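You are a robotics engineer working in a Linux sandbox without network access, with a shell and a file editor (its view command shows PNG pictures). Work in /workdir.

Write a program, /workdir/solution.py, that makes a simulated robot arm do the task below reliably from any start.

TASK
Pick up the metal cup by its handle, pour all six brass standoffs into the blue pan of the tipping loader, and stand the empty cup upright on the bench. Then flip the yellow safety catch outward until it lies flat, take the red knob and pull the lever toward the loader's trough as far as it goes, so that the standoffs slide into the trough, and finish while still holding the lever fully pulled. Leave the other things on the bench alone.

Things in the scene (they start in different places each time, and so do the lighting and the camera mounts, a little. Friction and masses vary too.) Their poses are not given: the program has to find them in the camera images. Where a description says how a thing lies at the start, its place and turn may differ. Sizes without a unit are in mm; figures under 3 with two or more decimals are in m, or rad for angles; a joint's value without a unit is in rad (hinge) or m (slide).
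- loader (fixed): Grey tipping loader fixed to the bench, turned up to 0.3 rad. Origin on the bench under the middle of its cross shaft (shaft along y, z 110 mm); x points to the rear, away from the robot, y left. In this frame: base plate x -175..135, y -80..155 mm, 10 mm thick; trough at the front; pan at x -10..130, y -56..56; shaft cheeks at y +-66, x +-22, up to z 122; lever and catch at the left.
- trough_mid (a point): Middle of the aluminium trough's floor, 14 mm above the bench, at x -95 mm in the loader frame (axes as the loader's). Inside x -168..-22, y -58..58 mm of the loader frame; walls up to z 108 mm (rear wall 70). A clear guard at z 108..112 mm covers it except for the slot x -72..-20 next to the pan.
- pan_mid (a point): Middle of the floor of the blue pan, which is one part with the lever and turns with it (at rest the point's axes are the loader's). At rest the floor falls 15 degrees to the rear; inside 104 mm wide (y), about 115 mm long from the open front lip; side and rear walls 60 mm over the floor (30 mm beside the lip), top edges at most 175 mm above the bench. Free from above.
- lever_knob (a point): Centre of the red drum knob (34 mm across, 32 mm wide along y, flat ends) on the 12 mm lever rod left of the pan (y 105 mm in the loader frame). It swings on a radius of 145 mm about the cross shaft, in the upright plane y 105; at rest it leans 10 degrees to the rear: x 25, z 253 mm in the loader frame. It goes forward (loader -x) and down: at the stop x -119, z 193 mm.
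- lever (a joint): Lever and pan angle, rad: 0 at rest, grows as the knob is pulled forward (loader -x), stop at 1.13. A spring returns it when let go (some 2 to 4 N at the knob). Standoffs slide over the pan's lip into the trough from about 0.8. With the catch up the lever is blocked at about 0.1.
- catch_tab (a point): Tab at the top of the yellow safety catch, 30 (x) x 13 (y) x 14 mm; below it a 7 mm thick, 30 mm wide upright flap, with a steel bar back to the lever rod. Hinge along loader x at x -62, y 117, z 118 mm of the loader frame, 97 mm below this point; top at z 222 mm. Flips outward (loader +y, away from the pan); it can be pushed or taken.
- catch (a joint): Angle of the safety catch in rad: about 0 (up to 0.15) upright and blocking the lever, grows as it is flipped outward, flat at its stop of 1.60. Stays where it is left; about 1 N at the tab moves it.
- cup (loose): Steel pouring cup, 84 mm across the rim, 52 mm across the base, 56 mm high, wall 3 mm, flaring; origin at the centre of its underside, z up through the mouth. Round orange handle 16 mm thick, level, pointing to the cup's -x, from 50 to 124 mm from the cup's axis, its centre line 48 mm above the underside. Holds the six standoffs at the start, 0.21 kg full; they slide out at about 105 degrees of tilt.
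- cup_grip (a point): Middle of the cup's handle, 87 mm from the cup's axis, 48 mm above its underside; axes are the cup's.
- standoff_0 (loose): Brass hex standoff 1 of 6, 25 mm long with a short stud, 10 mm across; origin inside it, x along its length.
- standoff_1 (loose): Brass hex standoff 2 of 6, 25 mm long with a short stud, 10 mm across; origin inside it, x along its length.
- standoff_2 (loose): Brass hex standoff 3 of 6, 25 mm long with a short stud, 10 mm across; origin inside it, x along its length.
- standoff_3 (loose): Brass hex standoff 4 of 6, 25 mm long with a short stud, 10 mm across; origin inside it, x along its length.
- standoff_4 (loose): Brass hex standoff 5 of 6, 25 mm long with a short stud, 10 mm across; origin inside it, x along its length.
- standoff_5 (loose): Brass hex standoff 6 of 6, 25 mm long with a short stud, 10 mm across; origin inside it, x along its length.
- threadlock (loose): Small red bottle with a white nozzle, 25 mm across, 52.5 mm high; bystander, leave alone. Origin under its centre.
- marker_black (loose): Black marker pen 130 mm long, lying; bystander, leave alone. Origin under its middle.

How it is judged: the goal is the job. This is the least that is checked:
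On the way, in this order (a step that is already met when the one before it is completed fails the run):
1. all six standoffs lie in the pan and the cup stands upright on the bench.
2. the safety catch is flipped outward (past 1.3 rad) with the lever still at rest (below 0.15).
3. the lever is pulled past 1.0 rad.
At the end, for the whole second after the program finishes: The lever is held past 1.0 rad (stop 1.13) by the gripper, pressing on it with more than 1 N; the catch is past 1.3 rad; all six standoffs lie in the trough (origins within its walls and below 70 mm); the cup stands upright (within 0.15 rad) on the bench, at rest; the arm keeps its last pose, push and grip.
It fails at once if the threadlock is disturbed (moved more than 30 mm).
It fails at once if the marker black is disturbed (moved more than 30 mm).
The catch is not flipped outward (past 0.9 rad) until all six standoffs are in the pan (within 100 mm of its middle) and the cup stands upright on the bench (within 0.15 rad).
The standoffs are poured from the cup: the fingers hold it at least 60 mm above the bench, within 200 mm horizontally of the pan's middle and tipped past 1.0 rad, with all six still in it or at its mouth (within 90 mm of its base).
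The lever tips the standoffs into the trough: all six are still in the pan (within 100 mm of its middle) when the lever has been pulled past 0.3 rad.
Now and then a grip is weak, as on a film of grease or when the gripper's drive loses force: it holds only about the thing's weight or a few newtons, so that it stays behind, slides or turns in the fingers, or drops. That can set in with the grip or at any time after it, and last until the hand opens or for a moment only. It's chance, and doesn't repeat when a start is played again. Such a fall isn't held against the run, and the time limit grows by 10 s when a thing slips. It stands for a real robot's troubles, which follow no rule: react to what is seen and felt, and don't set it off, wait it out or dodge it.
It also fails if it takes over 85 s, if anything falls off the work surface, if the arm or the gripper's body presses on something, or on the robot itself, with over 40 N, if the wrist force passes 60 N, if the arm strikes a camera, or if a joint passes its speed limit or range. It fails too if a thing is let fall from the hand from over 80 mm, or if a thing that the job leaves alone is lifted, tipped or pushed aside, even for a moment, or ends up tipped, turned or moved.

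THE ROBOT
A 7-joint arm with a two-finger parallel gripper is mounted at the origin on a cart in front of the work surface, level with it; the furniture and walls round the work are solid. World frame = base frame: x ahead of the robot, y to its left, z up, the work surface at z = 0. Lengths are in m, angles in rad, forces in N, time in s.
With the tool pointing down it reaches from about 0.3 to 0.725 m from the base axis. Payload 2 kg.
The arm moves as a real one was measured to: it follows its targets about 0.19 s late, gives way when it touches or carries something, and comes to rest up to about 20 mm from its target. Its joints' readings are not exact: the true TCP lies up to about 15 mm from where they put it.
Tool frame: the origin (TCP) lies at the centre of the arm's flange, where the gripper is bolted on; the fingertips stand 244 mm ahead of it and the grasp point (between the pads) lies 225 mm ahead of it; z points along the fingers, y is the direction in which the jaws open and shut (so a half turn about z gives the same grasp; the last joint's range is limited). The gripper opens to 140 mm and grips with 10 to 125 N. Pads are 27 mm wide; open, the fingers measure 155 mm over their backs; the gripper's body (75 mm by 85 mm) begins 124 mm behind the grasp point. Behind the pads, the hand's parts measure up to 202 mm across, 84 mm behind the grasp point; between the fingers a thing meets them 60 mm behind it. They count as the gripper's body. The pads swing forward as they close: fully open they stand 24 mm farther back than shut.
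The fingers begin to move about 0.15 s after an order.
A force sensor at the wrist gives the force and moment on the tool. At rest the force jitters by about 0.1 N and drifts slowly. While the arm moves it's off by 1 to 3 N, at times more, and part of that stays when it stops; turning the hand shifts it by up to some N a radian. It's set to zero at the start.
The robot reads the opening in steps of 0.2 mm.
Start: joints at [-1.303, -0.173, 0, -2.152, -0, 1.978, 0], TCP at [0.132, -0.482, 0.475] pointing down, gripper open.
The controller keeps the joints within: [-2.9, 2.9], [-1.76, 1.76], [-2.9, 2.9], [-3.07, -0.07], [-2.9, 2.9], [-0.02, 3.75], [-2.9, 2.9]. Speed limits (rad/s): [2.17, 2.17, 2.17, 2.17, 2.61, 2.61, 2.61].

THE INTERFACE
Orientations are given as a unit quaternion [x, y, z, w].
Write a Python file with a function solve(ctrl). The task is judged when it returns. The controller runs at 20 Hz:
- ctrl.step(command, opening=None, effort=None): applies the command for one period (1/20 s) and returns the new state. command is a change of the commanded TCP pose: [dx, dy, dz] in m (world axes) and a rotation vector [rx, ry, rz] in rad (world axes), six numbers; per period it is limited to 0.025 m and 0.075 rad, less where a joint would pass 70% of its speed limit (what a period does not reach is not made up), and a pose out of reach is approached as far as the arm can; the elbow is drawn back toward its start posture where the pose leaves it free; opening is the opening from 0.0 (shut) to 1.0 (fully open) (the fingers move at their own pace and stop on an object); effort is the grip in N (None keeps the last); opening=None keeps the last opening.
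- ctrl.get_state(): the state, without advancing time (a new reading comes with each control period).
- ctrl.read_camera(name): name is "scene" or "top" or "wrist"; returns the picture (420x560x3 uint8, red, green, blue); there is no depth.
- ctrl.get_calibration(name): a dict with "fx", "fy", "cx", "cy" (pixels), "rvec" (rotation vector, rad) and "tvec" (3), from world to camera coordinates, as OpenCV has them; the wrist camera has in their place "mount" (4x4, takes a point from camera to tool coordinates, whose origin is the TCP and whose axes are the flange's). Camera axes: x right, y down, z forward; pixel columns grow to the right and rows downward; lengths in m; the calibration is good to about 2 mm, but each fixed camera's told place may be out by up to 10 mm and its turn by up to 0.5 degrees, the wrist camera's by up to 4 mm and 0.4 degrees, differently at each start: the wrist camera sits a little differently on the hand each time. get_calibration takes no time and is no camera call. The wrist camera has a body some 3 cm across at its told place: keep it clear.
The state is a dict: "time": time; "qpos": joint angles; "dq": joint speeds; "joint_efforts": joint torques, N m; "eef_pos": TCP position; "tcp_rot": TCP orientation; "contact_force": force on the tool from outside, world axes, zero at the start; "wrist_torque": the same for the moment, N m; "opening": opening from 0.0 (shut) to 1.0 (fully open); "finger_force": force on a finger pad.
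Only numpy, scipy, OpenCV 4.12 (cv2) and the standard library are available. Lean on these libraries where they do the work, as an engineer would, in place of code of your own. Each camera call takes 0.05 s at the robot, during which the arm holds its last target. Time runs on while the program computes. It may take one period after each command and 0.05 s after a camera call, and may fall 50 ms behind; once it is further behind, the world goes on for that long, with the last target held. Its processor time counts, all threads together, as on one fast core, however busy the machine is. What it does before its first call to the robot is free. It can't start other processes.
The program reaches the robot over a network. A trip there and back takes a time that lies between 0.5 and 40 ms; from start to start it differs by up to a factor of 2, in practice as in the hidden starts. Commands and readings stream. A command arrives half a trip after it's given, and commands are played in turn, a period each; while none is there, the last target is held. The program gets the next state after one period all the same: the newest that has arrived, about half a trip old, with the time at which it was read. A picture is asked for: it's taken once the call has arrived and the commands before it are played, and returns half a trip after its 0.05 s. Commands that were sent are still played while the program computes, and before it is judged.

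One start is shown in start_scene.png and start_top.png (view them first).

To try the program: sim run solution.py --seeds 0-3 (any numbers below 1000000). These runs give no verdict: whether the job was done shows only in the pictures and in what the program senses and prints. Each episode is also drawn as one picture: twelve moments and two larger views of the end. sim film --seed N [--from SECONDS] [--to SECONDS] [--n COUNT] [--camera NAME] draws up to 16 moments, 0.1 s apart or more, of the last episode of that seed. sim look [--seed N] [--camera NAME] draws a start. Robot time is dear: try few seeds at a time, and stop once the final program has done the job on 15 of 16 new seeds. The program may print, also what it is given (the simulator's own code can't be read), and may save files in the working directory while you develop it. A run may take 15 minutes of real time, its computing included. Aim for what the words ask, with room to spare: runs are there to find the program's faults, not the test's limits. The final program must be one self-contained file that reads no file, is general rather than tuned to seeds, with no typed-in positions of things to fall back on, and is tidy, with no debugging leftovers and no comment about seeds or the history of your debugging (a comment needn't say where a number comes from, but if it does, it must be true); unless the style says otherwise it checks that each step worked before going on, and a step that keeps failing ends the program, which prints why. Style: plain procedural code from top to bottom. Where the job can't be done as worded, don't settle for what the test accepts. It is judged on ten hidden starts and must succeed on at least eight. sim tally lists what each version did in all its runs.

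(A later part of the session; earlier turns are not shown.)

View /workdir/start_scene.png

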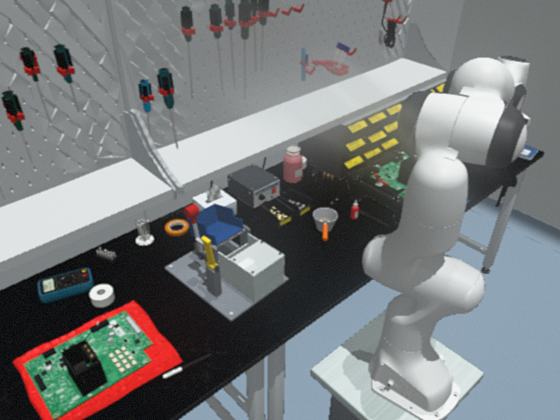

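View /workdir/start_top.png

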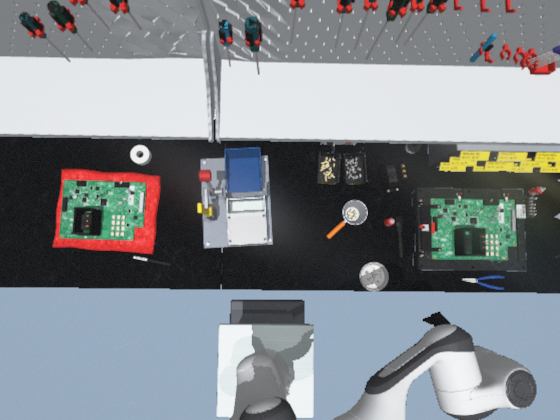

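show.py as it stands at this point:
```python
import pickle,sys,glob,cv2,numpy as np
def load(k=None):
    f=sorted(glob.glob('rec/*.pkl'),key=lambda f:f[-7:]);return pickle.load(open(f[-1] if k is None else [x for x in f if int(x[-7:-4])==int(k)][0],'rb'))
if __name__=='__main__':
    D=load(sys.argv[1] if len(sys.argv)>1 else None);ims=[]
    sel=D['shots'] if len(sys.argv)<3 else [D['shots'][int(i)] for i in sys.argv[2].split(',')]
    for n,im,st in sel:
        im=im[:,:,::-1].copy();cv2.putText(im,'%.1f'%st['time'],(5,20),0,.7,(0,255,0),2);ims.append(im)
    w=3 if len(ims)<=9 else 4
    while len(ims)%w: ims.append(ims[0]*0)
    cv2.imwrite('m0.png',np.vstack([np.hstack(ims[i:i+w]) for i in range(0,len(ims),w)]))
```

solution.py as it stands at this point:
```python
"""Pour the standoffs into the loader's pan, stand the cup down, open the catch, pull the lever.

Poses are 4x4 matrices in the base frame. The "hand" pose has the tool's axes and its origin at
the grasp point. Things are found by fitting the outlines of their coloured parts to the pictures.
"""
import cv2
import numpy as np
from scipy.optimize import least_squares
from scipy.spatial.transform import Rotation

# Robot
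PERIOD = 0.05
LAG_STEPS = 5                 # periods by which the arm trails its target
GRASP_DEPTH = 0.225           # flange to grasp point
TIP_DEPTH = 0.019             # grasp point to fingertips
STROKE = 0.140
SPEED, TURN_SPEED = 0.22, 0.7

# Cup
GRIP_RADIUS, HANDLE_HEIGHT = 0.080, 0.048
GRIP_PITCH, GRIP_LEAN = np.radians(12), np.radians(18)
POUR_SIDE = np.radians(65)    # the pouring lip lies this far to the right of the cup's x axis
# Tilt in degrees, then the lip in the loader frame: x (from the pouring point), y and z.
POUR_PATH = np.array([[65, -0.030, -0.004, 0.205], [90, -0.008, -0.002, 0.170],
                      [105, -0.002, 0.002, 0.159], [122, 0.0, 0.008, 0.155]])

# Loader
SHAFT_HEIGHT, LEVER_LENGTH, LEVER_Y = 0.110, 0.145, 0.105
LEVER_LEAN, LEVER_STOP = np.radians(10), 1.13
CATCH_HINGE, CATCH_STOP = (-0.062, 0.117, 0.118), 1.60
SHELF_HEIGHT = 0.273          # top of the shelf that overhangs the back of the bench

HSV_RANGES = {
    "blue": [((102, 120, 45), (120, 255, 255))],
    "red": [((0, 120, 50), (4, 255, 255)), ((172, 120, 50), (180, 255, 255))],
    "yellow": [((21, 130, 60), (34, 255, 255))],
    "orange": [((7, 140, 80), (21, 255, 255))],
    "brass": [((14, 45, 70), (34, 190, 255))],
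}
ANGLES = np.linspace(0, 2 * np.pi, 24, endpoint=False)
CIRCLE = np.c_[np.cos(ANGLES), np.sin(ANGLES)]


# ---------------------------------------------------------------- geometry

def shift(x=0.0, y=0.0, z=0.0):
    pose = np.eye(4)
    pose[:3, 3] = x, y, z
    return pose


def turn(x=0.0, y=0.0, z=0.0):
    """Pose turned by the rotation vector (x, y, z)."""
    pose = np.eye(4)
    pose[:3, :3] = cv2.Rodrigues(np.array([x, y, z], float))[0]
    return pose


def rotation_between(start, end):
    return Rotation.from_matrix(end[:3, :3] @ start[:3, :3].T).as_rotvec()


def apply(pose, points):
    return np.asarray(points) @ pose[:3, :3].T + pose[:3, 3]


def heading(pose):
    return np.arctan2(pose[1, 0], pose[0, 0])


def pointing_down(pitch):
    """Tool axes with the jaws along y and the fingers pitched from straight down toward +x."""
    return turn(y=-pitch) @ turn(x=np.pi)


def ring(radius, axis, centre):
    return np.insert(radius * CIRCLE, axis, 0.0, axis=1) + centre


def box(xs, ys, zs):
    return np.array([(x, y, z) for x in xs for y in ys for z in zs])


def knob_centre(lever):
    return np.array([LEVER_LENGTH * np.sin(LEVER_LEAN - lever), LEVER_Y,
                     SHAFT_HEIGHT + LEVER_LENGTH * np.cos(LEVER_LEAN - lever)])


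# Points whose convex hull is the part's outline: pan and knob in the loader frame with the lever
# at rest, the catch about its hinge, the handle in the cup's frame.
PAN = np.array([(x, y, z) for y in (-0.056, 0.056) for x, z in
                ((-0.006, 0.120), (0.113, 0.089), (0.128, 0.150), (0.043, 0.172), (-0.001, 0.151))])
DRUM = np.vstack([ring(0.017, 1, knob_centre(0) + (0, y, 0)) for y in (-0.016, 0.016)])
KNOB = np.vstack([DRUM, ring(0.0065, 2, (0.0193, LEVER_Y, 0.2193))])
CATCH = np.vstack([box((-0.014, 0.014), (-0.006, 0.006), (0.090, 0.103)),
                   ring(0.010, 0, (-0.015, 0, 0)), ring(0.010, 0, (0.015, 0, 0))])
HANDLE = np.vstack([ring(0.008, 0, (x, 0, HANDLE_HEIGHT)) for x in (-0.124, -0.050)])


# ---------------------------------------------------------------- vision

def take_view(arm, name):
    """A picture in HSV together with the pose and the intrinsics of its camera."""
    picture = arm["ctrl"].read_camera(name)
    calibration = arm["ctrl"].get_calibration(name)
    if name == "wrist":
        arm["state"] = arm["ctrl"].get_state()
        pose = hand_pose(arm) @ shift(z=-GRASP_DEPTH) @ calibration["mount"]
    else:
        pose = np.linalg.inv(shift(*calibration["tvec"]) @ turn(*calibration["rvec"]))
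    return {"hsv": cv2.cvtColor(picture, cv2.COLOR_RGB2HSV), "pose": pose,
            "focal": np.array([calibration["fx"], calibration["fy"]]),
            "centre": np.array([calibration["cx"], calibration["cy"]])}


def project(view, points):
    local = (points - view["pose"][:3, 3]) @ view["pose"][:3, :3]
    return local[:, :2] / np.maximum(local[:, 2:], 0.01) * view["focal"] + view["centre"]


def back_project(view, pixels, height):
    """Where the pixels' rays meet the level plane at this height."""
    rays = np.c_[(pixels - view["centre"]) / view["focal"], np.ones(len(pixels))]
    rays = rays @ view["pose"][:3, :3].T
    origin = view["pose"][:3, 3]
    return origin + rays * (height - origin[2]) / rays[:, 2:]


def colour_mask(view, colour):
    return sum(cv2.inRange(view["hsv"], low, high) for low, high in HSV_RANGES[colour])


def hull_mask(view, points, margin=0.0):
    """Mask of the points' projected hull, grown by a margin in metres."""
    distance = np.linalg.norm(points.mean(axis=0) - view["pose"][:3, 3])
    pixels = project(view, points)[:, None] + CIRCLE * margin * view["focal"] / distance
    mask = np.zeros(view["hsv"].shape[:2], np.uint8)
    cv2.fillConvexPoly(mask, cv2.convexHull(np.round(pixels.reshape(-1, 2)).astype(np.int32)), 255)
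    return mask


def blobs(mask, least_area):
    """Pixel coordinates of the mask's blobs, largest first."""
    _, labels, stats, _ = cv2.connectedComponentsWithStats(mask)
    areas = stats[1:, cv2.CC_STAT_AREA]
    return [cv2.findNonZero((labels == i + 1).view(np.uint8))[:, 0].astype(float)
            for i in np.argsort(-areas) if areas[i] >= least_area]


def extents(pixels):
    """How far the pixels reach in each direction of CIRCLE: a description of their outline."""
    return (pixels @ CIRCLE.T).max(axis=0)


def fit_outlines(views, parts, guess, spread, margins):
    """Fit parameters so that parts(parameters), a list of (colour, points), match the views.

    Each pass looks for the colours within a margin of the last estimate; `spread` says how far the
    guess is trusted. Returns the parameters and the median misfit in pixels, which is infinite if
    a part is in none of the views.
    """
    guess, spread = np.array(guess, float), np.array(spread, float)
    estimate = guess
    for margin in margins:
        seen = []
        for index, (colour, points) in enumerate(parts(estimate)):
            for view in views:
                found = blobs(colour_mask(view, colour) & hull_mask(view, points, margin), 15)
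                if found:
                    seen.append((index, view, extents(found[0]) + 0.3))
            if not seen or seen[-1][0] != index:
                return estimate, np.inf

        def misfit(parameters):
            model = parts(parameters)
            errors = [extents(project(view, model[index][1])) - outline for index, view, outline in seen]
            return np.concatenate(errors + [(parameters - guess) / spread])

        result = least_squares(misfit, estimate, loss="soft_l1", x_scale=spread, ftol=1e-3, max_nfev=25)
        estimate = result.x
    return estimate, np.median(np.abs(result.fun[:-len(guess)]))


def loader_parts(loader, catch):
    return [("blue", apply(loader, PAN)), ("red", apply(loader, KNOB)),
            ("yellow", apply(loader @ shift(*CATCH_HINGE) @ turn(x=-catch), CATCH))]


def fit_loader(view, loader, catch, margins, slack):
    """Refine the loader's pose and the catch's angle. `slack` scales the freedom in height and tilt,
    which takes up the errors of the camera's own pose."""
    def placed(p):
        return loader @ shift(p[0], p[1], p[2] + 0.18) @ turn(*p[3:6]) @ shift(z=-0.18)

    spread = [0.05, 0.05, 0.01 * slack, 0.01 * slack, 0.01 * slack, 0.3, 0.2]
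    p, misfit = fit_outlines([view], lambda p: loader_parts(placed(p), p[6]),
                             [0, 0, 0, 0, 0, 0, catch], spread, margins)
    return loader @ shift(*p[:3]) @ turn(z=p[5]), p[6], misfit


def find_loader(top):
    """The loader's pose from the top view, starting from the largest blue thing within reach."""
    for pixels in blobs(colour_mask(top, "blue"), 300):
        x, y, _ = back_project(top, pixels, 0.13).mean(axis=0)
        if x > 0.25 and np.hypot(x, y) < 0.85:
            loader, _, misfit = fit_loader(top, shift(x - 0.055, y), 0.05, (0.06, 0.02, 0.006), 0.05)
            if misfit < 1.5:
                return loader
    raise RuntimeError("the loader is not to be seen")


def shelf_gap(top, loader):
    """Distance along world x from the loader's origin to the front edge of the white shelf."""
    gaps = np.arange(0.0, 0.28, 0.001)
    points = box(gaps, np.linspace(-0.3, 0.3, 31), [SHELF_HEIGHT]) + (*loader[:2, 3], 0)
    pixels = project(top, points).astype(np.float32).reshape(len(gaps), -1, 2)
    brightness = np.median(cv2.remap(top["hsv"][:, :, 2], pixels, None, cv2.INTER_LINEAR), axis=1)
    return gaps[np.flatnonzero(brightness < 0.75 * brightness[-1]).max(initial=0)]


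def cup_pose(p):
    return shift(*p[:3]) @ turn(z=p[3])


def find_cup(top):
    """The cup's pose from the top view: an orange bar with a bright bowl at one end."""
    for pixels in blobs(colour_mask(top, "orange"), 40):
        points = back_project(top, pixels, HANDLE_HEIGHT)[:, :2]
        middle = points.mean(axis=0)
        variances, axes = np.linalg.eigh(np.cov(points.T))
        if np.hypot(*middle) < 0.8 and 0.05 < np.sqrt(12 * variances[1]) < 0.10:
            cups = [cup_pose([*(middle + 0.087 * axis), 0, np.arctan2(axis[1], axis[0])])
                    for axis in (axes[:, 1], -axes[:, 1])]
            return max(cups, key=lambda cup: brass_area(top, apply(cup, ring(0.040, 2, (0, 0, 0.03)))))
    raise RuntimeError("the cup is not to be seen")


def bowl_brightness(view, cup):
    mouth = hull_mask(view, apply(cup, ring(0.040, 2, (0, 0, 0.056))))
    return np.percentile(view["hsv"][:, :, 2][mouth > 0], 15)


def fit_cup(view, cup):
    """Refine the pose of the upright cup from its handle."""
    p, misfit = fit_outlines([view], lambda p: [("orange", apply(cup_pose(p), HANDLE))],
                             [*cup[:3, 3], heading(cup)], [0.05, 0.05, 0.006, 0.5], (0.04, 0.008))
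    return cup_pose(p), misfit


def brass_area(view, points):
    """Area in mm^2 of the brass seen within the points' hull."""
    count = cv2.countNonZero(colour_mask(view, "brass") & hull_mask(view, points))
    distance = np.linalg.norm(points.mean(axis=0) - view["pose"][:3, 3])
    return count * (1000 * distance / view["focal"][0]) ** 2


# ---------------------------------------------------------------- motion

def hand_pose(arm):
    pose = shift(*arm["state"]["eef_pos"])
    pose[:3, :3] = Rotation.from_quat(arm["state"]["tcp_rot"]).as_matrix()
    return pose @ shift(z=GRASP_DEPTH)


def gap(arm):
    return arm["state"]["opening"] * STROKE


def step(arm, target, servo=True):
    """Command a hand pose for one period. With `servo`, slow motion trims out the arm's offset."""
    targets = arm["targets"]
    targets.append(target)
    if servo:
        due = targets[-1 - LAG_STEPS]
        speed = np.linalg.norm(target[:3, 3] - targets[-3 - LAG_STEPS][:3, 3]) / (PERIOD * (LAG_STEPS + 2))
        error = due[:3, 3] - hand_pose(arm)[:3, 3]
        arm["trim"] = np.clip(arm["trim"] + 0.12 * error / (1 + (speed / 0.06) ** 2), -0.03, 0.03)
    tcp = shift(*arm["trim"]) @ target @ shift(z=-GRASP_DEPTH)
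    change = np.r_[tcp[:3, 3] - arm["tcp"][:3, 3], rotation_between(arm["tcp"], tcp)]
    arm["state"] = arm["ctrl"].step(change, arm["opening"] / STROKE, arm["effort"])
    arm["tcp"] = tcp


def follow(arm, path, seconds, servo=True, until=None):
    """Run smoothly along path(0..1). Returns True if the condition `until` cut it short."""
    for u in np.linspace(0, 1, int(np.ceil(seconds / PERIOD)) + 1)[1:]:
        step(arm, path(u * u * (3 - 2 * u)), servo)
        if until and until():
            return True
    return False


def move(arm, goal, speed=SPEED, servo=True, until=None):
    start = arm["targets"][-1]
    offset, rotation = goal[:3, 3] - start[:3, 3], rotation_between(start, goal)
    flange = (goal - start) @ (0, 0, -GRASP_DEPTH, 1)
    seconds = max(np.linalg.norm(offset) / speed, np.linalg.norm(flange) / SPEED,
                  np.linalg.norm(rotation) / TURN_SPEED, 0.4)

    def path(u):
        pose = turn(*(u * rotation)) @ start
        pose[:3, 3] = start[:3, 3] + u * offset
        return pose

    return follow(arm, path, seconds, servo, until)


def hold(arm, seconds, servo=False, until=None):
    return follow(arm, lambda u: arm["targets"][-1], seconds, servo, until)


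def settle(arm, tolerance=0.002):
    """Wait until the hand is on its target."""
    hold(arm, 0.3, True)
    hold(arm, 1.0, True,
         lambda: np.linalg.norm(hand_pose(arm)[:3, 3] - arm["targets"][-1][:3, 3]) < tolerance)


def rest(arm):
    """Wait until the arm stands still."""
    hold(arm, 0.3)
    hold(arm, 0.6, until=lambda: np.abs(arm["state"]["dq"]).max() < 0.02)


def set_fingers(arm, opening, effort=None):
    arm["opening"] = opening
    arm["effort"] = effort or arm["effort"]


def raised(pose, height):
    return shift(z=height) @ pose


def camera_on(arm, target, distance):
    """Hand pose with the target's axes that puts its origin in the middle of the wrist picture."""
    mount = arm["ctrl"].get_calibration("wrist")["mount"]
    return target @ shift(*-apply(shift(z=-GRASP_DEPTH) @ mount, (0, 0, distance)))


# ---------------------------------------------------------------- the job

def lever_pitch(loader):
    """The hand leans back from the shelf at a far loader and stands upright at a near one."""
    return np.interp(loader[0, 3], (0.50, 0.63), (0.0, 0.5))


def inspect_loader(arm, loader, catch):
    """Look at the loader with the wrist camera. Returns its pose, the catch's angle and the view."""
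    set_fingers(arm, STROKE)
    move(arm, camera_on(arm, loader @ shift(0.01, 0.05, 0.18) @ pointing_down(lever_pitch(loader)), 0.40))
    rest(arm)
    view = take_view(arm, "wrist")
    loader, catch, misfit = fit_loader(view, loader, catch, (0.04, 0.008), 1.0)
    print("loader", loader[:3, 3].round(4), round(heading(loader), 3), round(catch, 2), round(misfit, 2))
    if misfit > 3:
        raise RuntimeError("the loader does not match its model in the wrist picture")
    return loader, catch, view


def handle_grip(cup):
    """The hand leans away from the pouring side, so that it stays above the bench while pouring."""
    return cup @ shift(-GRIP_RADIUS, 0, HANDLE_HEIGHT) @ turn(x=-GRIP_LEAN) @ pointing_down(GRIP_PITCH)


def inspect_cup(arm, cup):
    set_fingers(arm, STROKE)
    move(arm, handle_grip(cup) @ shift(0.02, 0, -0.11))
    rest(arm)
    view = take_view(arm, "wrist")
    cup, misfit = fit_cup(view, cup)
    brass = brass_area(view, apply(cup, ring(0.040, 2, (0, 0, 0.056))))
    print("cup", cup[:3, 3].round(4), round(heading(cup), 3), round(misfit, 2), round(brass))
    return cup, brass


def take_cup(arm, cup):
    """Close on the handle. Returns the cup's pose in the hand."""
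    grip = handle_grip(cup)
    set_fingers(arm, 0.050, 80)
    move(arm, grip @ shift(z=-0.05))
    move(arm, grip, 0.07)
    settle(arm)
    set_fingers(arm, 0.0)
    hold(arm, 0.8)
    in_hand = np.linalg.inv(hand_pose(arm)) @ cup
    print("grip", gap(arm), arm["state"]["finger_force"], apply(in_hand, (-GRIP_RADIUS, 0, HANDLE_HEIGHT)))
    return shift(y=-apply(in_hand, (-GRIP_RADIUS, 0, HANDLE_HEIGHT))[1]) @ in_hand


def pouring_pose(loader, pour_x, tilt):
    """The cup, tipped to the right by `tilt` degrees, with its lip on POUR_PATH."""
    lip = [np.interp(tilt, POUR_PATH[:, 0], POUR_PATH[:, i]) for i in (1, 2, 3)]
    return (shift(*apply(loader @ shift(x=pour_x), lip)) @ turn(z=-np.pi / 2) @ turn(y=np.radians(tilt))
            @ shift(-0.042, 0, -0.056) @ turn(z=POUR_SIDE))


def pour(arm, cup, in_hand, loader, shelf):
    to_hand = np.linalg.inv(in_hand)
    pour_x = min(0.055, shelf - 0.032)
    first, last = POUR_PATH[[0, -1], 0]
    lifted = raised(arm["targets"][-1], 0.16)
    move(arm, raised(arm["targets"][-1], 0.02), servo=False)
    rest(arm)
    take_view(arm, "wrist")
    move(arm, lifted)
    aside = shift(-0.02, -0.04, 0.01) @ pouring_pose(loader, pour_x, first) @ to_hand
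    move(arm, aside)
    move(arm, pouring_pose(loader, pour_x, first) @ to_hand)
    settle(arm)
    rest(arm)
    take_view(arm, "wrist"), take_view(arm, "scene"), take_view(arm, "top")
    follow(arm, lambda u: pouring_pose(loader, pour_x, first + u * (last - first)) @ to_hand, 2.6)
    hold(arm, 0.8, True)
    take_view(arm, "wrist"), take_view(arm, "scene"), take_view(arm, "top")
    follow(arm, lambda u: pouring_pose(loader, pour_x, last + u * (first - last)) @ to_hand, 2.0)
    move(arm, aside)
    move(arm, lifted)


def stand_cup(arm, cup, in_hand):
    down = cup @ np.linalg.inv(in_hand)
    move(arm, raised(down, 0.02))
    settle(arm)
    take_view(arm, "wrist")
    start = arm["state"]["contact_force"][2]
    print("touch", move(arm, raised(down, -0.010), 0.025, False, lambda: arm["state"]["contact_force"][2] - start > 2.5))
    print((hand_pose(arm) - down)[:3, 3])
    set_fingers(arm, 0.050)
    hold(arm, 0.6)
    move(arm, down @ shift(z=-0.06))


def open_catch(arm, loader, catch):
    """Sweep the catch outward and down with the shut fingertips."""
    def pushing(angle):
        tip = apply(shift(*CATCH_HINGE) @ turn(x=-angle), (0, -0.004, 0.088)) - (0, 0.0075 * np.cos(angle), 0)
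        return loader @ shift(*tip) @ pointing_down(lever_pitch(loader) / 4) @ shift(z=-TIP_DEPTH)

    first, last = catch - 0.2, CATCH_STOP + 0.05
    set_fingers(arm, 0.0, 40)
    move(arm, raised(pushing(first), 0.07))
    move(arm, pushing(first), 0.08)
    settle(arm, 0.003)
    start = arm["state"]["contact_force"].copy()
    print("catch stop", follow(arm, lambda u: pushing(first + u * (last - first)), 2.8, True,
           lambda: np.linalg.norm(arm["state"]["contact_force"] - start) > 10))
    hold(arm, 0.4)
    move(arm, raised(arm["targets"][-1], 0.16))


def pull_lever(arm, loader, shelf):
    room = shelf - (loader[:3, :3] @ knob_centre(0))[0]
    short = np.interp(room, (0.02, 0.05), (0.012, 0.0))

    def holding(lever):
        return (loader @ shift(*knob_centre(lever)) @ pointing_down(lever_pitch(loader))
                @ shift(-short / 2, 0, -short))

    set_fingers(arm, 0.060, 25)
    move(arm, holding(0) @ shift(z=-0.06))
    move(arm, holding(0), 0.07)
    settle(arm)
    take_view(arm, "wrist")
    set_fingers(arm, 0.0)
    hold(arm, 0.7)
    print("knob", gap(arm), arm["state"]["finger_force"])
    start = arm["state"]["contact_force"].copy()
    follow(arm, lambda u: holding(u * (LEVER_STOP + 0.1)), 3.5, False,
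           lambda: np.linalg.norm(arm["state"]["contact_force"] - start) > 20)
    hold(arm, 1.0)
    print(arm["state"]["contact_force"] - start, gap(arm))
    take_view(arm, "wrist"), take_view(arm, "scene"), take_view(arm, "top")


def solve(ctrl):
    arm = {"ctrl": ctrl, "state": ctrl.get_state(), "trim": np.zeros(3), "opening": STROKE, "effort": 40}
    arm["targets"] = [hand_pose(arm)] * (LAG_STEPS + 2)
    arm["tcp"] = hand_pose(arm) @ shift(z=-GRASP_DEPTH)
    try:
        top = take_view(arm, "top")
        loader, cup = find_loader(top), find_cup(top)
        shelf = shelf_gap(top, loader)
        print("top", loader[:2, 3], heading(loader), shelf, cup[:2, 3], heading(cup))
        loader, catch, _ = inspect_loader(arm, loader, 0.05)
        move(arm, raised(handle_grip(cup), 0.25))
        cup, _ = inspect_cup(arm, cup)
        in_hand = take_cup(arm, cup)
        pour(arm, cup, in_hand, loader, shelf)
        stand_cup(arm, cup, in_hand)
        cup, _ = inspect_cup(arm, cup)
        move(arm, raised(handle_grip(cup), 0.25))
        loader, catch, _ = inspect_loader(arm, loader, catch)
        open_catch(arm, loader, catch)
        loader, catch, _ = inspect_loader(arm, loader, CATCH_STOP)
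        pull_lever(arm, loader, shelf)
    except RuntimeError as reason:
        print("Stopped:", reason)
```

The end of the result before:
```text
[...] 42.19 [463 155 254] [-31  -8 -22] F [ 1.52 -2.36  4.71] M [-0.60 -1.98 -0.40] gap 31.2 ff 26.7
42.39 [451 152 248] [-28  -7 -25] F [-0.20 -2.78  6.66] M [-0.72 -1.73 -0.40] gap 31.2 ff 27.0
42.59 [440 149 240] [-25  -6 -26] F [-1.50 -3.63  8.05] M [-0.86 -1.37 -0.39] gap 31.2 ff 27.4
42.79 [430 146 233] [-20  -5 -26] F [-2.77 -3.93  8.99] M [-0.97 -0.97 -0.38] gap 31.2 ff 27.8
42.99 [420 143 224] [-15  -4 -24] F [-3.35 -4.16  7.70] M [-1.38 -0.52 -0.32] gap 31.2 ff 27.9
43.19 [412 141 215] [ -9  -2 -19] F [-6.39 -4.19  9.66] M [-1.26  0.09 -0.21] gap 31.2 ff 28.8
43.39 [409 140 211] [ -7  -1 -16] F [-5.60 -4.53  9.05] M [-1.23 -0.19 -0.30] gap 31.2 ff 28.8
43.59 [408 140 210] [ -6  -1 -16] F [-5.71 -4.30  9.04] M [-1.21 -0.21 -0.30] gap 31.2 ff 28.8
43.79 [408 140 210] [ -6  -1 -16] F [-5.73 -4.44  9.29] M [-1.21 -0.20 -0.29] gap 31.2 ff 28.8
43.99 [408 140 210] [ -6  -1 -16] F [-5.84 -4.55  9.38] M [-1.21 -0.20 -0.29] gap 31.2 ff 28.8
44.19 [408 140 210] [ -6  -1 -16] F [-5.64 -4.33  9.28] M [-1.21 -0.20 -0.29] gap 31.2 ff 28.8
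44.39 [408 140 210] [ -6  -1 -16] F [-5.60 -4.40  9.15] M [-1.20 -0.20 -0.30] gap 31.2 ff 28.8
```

```bash
cd /workdir; cat > an.py <<'E'
import sys,numpy as np,solution as S
from show import load
np.set_printoptions(linewidth=200,suppress=True,precision=1)
class C:
    def __init__(s,D,i): s.D=D;s.i=i
    def read_camera(s,n): return s.D['shots'][s.i][1]
    def get_state(s): return s.D['shots'][s.i][2]
    def get_calibration(s,n): return s.D['cal'][n]
def view(D,i): return S.take_view({'ctrl':C(D,i)},D['shots'][i][0])
def hand(s): return S.hand_pose({'state':s})
if __name__=='__main__':
  D=load(sys.argv[1])
  top=view(D,0);L0=S.find_loader(top);cup=S.find_cup(top)
  L,ca,m=S.fit_loader(view(D,1),L0,.05,(.04,.008),1);cup,_=S.fit_cup(view(D,2),cup)
  for i in (4,7):
    L2,c2,m=S.fit_loader(view(D,i),L,ca,(.02,.008),1);print('pourview',S.apply(np.linalg.inv(L)@L2,(.04,0,.18))*1e3,m)
  ih=np.linalg.inv(S.handle_grip(np.eye(4)))
  for i,(n,_,s) in enumerate(D['shots']):
    if n=='wrist' and .08<s['opening']<.13:
        v=view(D,i);H=hand(s)
        f=lambda p:H@S.shift(p[0],p[3],p[1])@S.turn(y=p[2])@ih
        p,m=S.fit_outlines([v],lambda p:[('orange',S.apply(f(p),S.HANDLE))],[0,0,0,0],[.02,.004,.3,.004],(.02,.008));print('inhand',round(s['time'],1),p*1e3,m)
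  for c,o,e,s in D['log'][::3]:
    if .08<s['opening']<.13:
        K=np.linalg.inv(L)@hand(s)@ih;t=np.degrees(np.arccos(K[2,2]))
        if t>55:
            lip=S.apply(K@S.turn(z=-S.POUR_SIDE),(.042,0,.056));des=[np.interp(t,S.POUR_PATH[:,0],S.POUR_PATH[:,i]) for i in(1,2,3)]
            print('%.1f %.0f'%(s['time'],t),lip*1e3,(lip-des-[min(.055,S.shelf_gap(top,L0)-.032),0,0])*1e3)
E
python3 an.py 0
```

```text
pourview [ 36.    4.6 177.8] 3.9604903824362623
pourview [ 96.6 140.9 116.3] 4.353079260082836
inhand 10.2 [-5.3  2.4  1.9 -3.4] 0.39382403224550444
inhand 14.1 [-4.5  4.1 18.8 -3.4] 0.4489047337262999
inhand 17.7 [-4.2  4.7 24.8 -3.5] 0.5967530448441565
inhand 23.9 [-5.2  3.  28.  -3.4] 0.49300694306334947
12.5 59 [-19.4 -63.1 206.1] [-44.4 -59.1   1.1]
12.7 62 [-10.4 -49.3 206. ] [-35.4 -45.3   1. ]
12.8 64 [ -5.1 -43.2 206.1] [-30.1 -39.2   1.1]
12.9 64 [  3.8 -27.3 207.4] [-21.2 -23.3   2.4]
13.1 65 [ 16.2  -8.6 205.3] [-8.8 -4.6  0.3]
13.2 65 [ 21.1  -1.  201.9] [-3.9  3.  -3.1]
13.4 65 [ 23.1  -1.7 201.5] [-1.9  2.3 -3.5]
13.6 65 [ 25.6  -2.8 202.9] [ 0.6  1.2 -2.1]
13.7 65 [ 27.9  -3.9 204.1] [ 2.9  0.1 -0.9]
13.8 65 [ 29.3  -4.1 204.4] [ 4.3 -0.1 -0.6]
14.0 64 [ 29.8  -3.6 204.2] [ 4.8  0.4 -0.8]
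14.4 64 [ 30.   -3.  204.2] [ 5.   1.  -0.8]
14.5 65 [ 30.7  -2.4 204.3] [ 5.7  1.6 -0.7]
14.7 66 [ 32.5  -2.7 203.2] [ 7.   1.2 -1. ]
14.8 67 [ 35.1  -4.4 199.4] [ 8.2 -0.6 -2.6]
15.0 70 [ 35.9  -4.  193.8] [ 6.6 -0.4 -4.5]
15.1 73 [ 35.9  -4.  187.5] [ 3.6 -0.7 -5.9]
15.3 77 [ 37.3  -4.1 181.6] [ 1.5 -1.1 -6.2]
15.4 82 [ 40.3  -3.8 175.8] [ 0.7 -1.1 -5.9]
15.6 86 [ 44.1  -3.5 169.4] [ 0.5 -1.2 -5.9]
15.7 91 [ 47.   -3.7 163.2] [-0.4 -1.9 -6.2]
15.9 96 [ 49.6  -2.9 158.2] [ 0.3 -2.4 -7.7]
16.0 100 [ 52.2  -1.1 154.1] [ 1.2 -1.8 -8.4]
16.2 105 [ 54.2   1.4 151.5] [ 1.3 -0.5 -7.8]
16.3 109 [ 55.3   3.6 150.8] [ 1.9  0.3 -7.4]
16.5 112 [ 56.    4.9 151.3] [ 2.2  0.3 -6. ]
16.6 115 [ 56.2   5.6 151.4] [ 2.  -0.1 -5.2]
16.8 118 [ 56.6   5.7 151.3] [ 2.2 -0.7 -4.8]
16.9 119 [ 58.1   5.  151.7] [ 3.4 -2.  -4. ]
17.1 120 [ 59.7   4.2 154.6] [ 4.9 -3.1 -0.9]
17.2 121 [ 60.5   3.6 159.3] [ 5.7 -4.   4. ]
17.4 121 [ 58.9   4.1 162.1] [ 4.  -3.6  6.9]
17.5 121 [ 56.5   5.1 162.6] [ 1.5 -2.7  7.5]
17.9 122 [ 55.    6.9 156.5] [ 0.  -1.   1.4]
18.0 122 [ 55.1   7.2 155.8] [ 0.2 -0.7  0.7]
18.2 121 [ 56.2   7.3 153.4] [ 1.3 -0.4 -1.8]
18.3 120 [ 58.3   6.1 150.1] [ 3.6 -1.1 -5.4]
18.5 116 [ 61.6   2.7 151.1] [ 7.2 -3.4 -5.3]
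18.6 112 [ 63.1  -0.  156.3] [ 9.3 -4.5 -1.1]
18.8 107 [ 62.   -2.  163.7] [ 8.9 -4.5  5.1]
18.9 100 [ 59.   -2.2 170.9] [ 7.8 -3.   8.6]
19.1 94 [ 55.3  -0.  176.6] [6.6 0.9 9.5]
19.2 88 [ 49.9   3.5 182.8] [4.9 5.7 9.7]
19.4 82 [ 43.4   5.7 189.8] [3.7 8.4 8.2]
19.5 76 [ 36.8   6.5 196.3] [1.8 9.6 7.1]
19.7 72 [ 31.1   6.6 201.2] [ 0.1 10.   5.7]
19.8 69 [ 27.3   6.3 203.8] [-0.8 10.   3.7]
20.0 67 [ 25.7   5.8 204.2] [-0.8  9.6  1.7]
20.1 66 [ 21.8  -2.8 202.9] [-4.2  1.1 -0.6]
20.3 65 [ 10.9 -26.2 202.4] [-14.5 -22.2  -2. ]
20.4 65 [ -0.  -43.5 205.1] [-25.3 -39.5   0.6]
20.6 64 [ -6.5 -52.1 205.7] [-31.5 -48.1   0.7]
20.7 60 [-17.5 -61.7 205. ] [-42.5 -57.7   0. ]
```

```bash
cd /workdir; python3 - <<'E'
s=open('solution.py').read()
s=s.replace('''        arm["trim"] = np.clip(arm["trim"] + 0.12 * error / (1 + (speed / 0.06) ** 2), -0.03, 0.03)
    tcp = shift(*arm["trim"]) @''','''        error /= 1 + (speed / 0.08) ** 2
        arm["drift"] = np.clip(arm["drift"] + 0.13 * error, -0.03, 0.03)
        arm["trim"] = arm["drift"] + 0.5 * error
    tcp = shift(*arm["trim"]) @''')
s=s.replace('"trim": np.zeros(3),','"trim": np.zeros(3), "drift": np.zeros(3),')
s=s.replace('''    hold(arm, 0.8)
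    in_hand = np.linalg.inv(hand_pose(arm)) @ cup
    print("grip", gap(arm), arm["state"]["finger_force"], apply(in_hand, (-GRIP_RADIUS, 0, HANDLE_HEIGHT)))
    return shift(y=-apply(in_hand, (-GRIP_RADIUS, 0, HANDLE_HEIGHT))[1]) @ in_hand
''','''    hold(arm, 0.7)
    print("grip", gap(arm), arm["state"]["finger_force"])
    return cup_in_hand(arm)


def cup_in_hand(arm):
    view = take_view(arm, "wrist")
    hand = hand_pose(arm)

    def held(p):
        return shift(*p[:3]) @ turn(y=p[3]) @ np.linalg.inv(handle_grip(np.eye(4)))

    p, misfit = fit_outlines([view], lambda p: [("orange", apply(hand @ held(p), HANDLE))],
                             np.zeros(4), (0.02, 0.004, 0.003, 0.3), (0.02, 0.008))
    print("inhand", p.round(4), round(misfit, 2), round(arm["state"]["finger_force"]))
    return held(p)
''')
s=s.replace('''    move(arm, raised(arm["targets"][-1], 0.02), servo=False)
    rest(arm)
    take_view(arm, "wrist")
''','''    move(arm, raised(arm["targets"][-1], 0.025), servo=False)
    rest(arm)
    cup_in_hand(arm)
''')
s=s.replace('''    rest(arm)
    take_view(arm, "wrist"), take_view(arm, "scene"), take_view(arm, "top")
    follow''','''    cup_in_hand(arm)
    follow''')
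s=s.replace('''    hold(arm, 0.8, True)
    take_view(arm, "wrist"), take_view(arm, "scene"), take_view(arm, "top")''','''    hold(arm, 0.6, True)
    cup_in_hand(arm)''')
s=s.replace('''    settle(arm)
    take_view(arm, "wrist")
    start = arm''','''    settle(arm)
    cup_in_hand(arm)
    start = arm''')
s=s.replace('''holding(u * (LEVER_STOP + 0.1)), 3.5, False,
           lambda: np.linalg.norm(arm["state"]["contact_force"] - start) > 20)''','''holding(min(u * 1.45, LEVER_STOP)) @ shift(*(max(0, u * 1.45 - LEVER_STOP) * 0.145 * pointing_down(lever_pitch(loader))[:3, :3].T @ (-0.58, 0, -0.82))), 4.5, False,
           lambda: np.linalg.norm(arm["state"]["contact_force"] - start) > 20)''')
open('solution.py','w').write(s)
E
cat solution.py wrap.py > dev.py; sim run dev.py --seeds 2,5,6,23
```

```text
seed 2: ran (47.77 s)
  peaks (forces smoothed over 0.04 s; joint_speed as a share of its limit): {'wrist_N': 9.47, 'joint_speed': 0.6}
  printed:
    0.1 top [0.64585653 0.07651553] -0.28052054337000976 0.077 [ 0.54400473 -0.12205305] -0.42969631335100056
    4.6 loader [0.6509 0.0669 0.0107] -0.261 0.1 0.58
    7.0 cup [ 0.5491 -0.1328  0.0024] -0.442 0.21 356
    9.5 grip 0.01254 77.72749185562134
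    9.6 inhand [ 0.0015 -0.0012  0.0505 -0.2848] 2.6 78
    10.5 inhand [-0.0029 -0.0026 -0.001  -0.0868] 0.75 78
    14.4 inhand [-0.0016 -0.0032  0.0001 -0.006 ] 0.56 78
    17.7 inhand [-0.0011 -0.003   0.0011  0.0152] 0.7 79
    23.7 inhand [ 0.0039 -0.0081  0.0504  0.1711] 1.67 79
    24.9 touch False
    24.9 [-0.00595898 -0.00333842 -0.00663325]
    27.4 cup [ 0.5397 -0.1086  0.0019] -0.321 0.31 0
    29.8 loader [0.6518 0.0669 0.0109] -0.262 0.1 0.55
    34.4 catch stop False
    37.3 loader [0.6517 0.0668 0.0109] -0.261 1.59 0.54
    40.8 knob 0.031007999999999997 27.67100840806961
    46.2 [ 2.23812609 -1.23619517  8.21754039] 0.031007999999999997
    rec 99505096_001
seed 5: ran (51.25 s)
  peaks (forces smoothed over 0.04 s; joint_speed as a share of its limit): {'wrist_N': 17.32, 'joint_speed': 0.6}
  printed:
    0.1 top [0.64915562 0.12424471] -0.05198437618101016 0.062 [ 0.47580768 -0.24905431] 0.3101166689212287
    4.7 loader [0.657  0.1218 0.0077] -0.051 0.12 0.5
    8.6 cup [ 0.4846 -0.2599 -0.0009] 0.287 0.17 399
    11.7 grip 0.012768000000000002 77.87109553813934
    11.8 inhand [ 0.0004 -0.0036  0.0033  0.0354] 0.43 78
    13.2 inhand [ 0.0004 -0.0036  0.0032  0.0325] 0.43 78
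    17.6 inhand [-0.0031 -0.003  -0.0086 -0.1276] 0.84 78
    20.9 inhand [ 0.0001 -0.0036  0.0026  0.026 ] 0.93 81
    26.5 inhand [ 0.0003 -0.0036  0.0031  0.0331] 0.5 80
    27.7 touch True
    27.7 [-0.00170487 -0.00122378 -0.00171437]
    29.6 cup [ 0.4809 -0.2623 -0.0025] 0.292 0.24 0
    33.6 loader [0.6568 0.1216 0.0078] -0.053 0.12 0.43
    38.2 catch stop False
    40.8 loader [0.6578 0.1221 0.0076] -0.054 1.1 0.41
    44.2 knob 0.031007999999999997 27.288260757923126
    49.7 [ 4.96836289 -1.417869    7.25933853] 0.031236000000000003
    rec 98556300_002
seed 6: ran (35.46 s, 0.06 s of it while the program computed)
  peaks (forces smoothed over 0.04 s; joint_speed as a share of its limit): {'wrist_N': 22.52, 'joint_speed': 0.34}
  printed:
    0.1 top [0.47858336 0.16540474] -0.07102781938467786 0.233 [ 0.5461802  -0.28623047] -0.2314528880419637
    4.7 loader [0.485  0.1943 0.0391] -0.171 -0.35 2.63
    8.7 cup [ 0.5539 -0.2906  0.0052] -0.257 0.3 350
    11.8 grip 0.012311999999999998 77.96403676271439
    11.9 inhand [-0.0037 -0.0035  0.0003  0.0417] 0.37 78
    12.8 inhand [-0.0037 -0.0035  0.0002  0.0397] 0.36 78
    17.3 inhand [-0.0037 -0.0037 -0.0004  0.0306] 0.66 80
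    20.6 inhand [-0.0026 -0.0038  0.0032  0.0899] 0.62 79
    26.9 inhand [-0.0039 -0.0034 -0.0005  0.0635] 0.52 79
    28.0 touch True
    28.0 [-0.00589096 -0.00290547 -0.00145485]
    30.0 cup [ 0.5471 -0.2924  0.0056] -0.254 0.33 0
    34.1 loader [0.4838 0.2185 0.0579] -0.263 -0.78 4.06
    34.1 Stopped: the loader does not match its model in the wrist picture
    rec 95370363_003
seed 23: ran (49.5 s)
  peaks (forces smoothed over 0.04 s; joint_speed as a share of its limit): {'wrist_N': 14.24, 'joint_speed': 0.71}
  printed:
    0.1 top [0.62001268 0.05986818] 0.0901084478703681 0.093 [ 0.49043293 -0.12442533] 0.49767579735964385
    4.3 loader [0.6259 0.0609 0.014 ] 0.092 0.04 0.46
    7.0 cup [ 0.5003 -0.1226  0.0053] 0.488 0.3 530
    10.1 grip 0.012084000000000001 78.38604301214218
    10.2 inhand [-0.0036 -0.0016  0.0012 -0.2735] 0.57 78
    11.1 inhand [-0.0036 -0.0017  0.0012 -0.2734] 0.66 78
    15.6 inhand [ 0.0006 -0.0028  0.0019  0.0032] 0.42 78
    18.9 inhand [ 0.001  -0.0026  0.0028  0.0111] 0.69 81
    24.9 inhand [-0.0003 -0.0026  0.0002 -0.0554] 0.5 81
    26.1 touch False
    26.1 [-0.00118037 -0.00119269 -0.00450998]
    28.3 cup [ 0.5108 -0.1138  0.0018] 0.534 0.28 0
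    31.3 loader [0.6256 0.0631 0.0136] 0.095 0.05 0.53
    36.5 catch stop True
    39.0 loader [0.6263 0.0635 0.014 ] 0.097 1.56 0.46
    42.5 knob 0.031464 25.638776421546936
    48.0 [7.62082395 0.61464426 6.29649478] 0.031464
    rec 93924531_004
seed 2 drawn, picture: /workdir/pics/film_33_2.png
seed 5 drawn, picture: /workdir/pics/film_33_5.png
seed 6 drawn, picture: /workdir/pics/film_33_6.png
seed 23 drawn, picture: /workdir/pics/film_33_23.png
4 run
```

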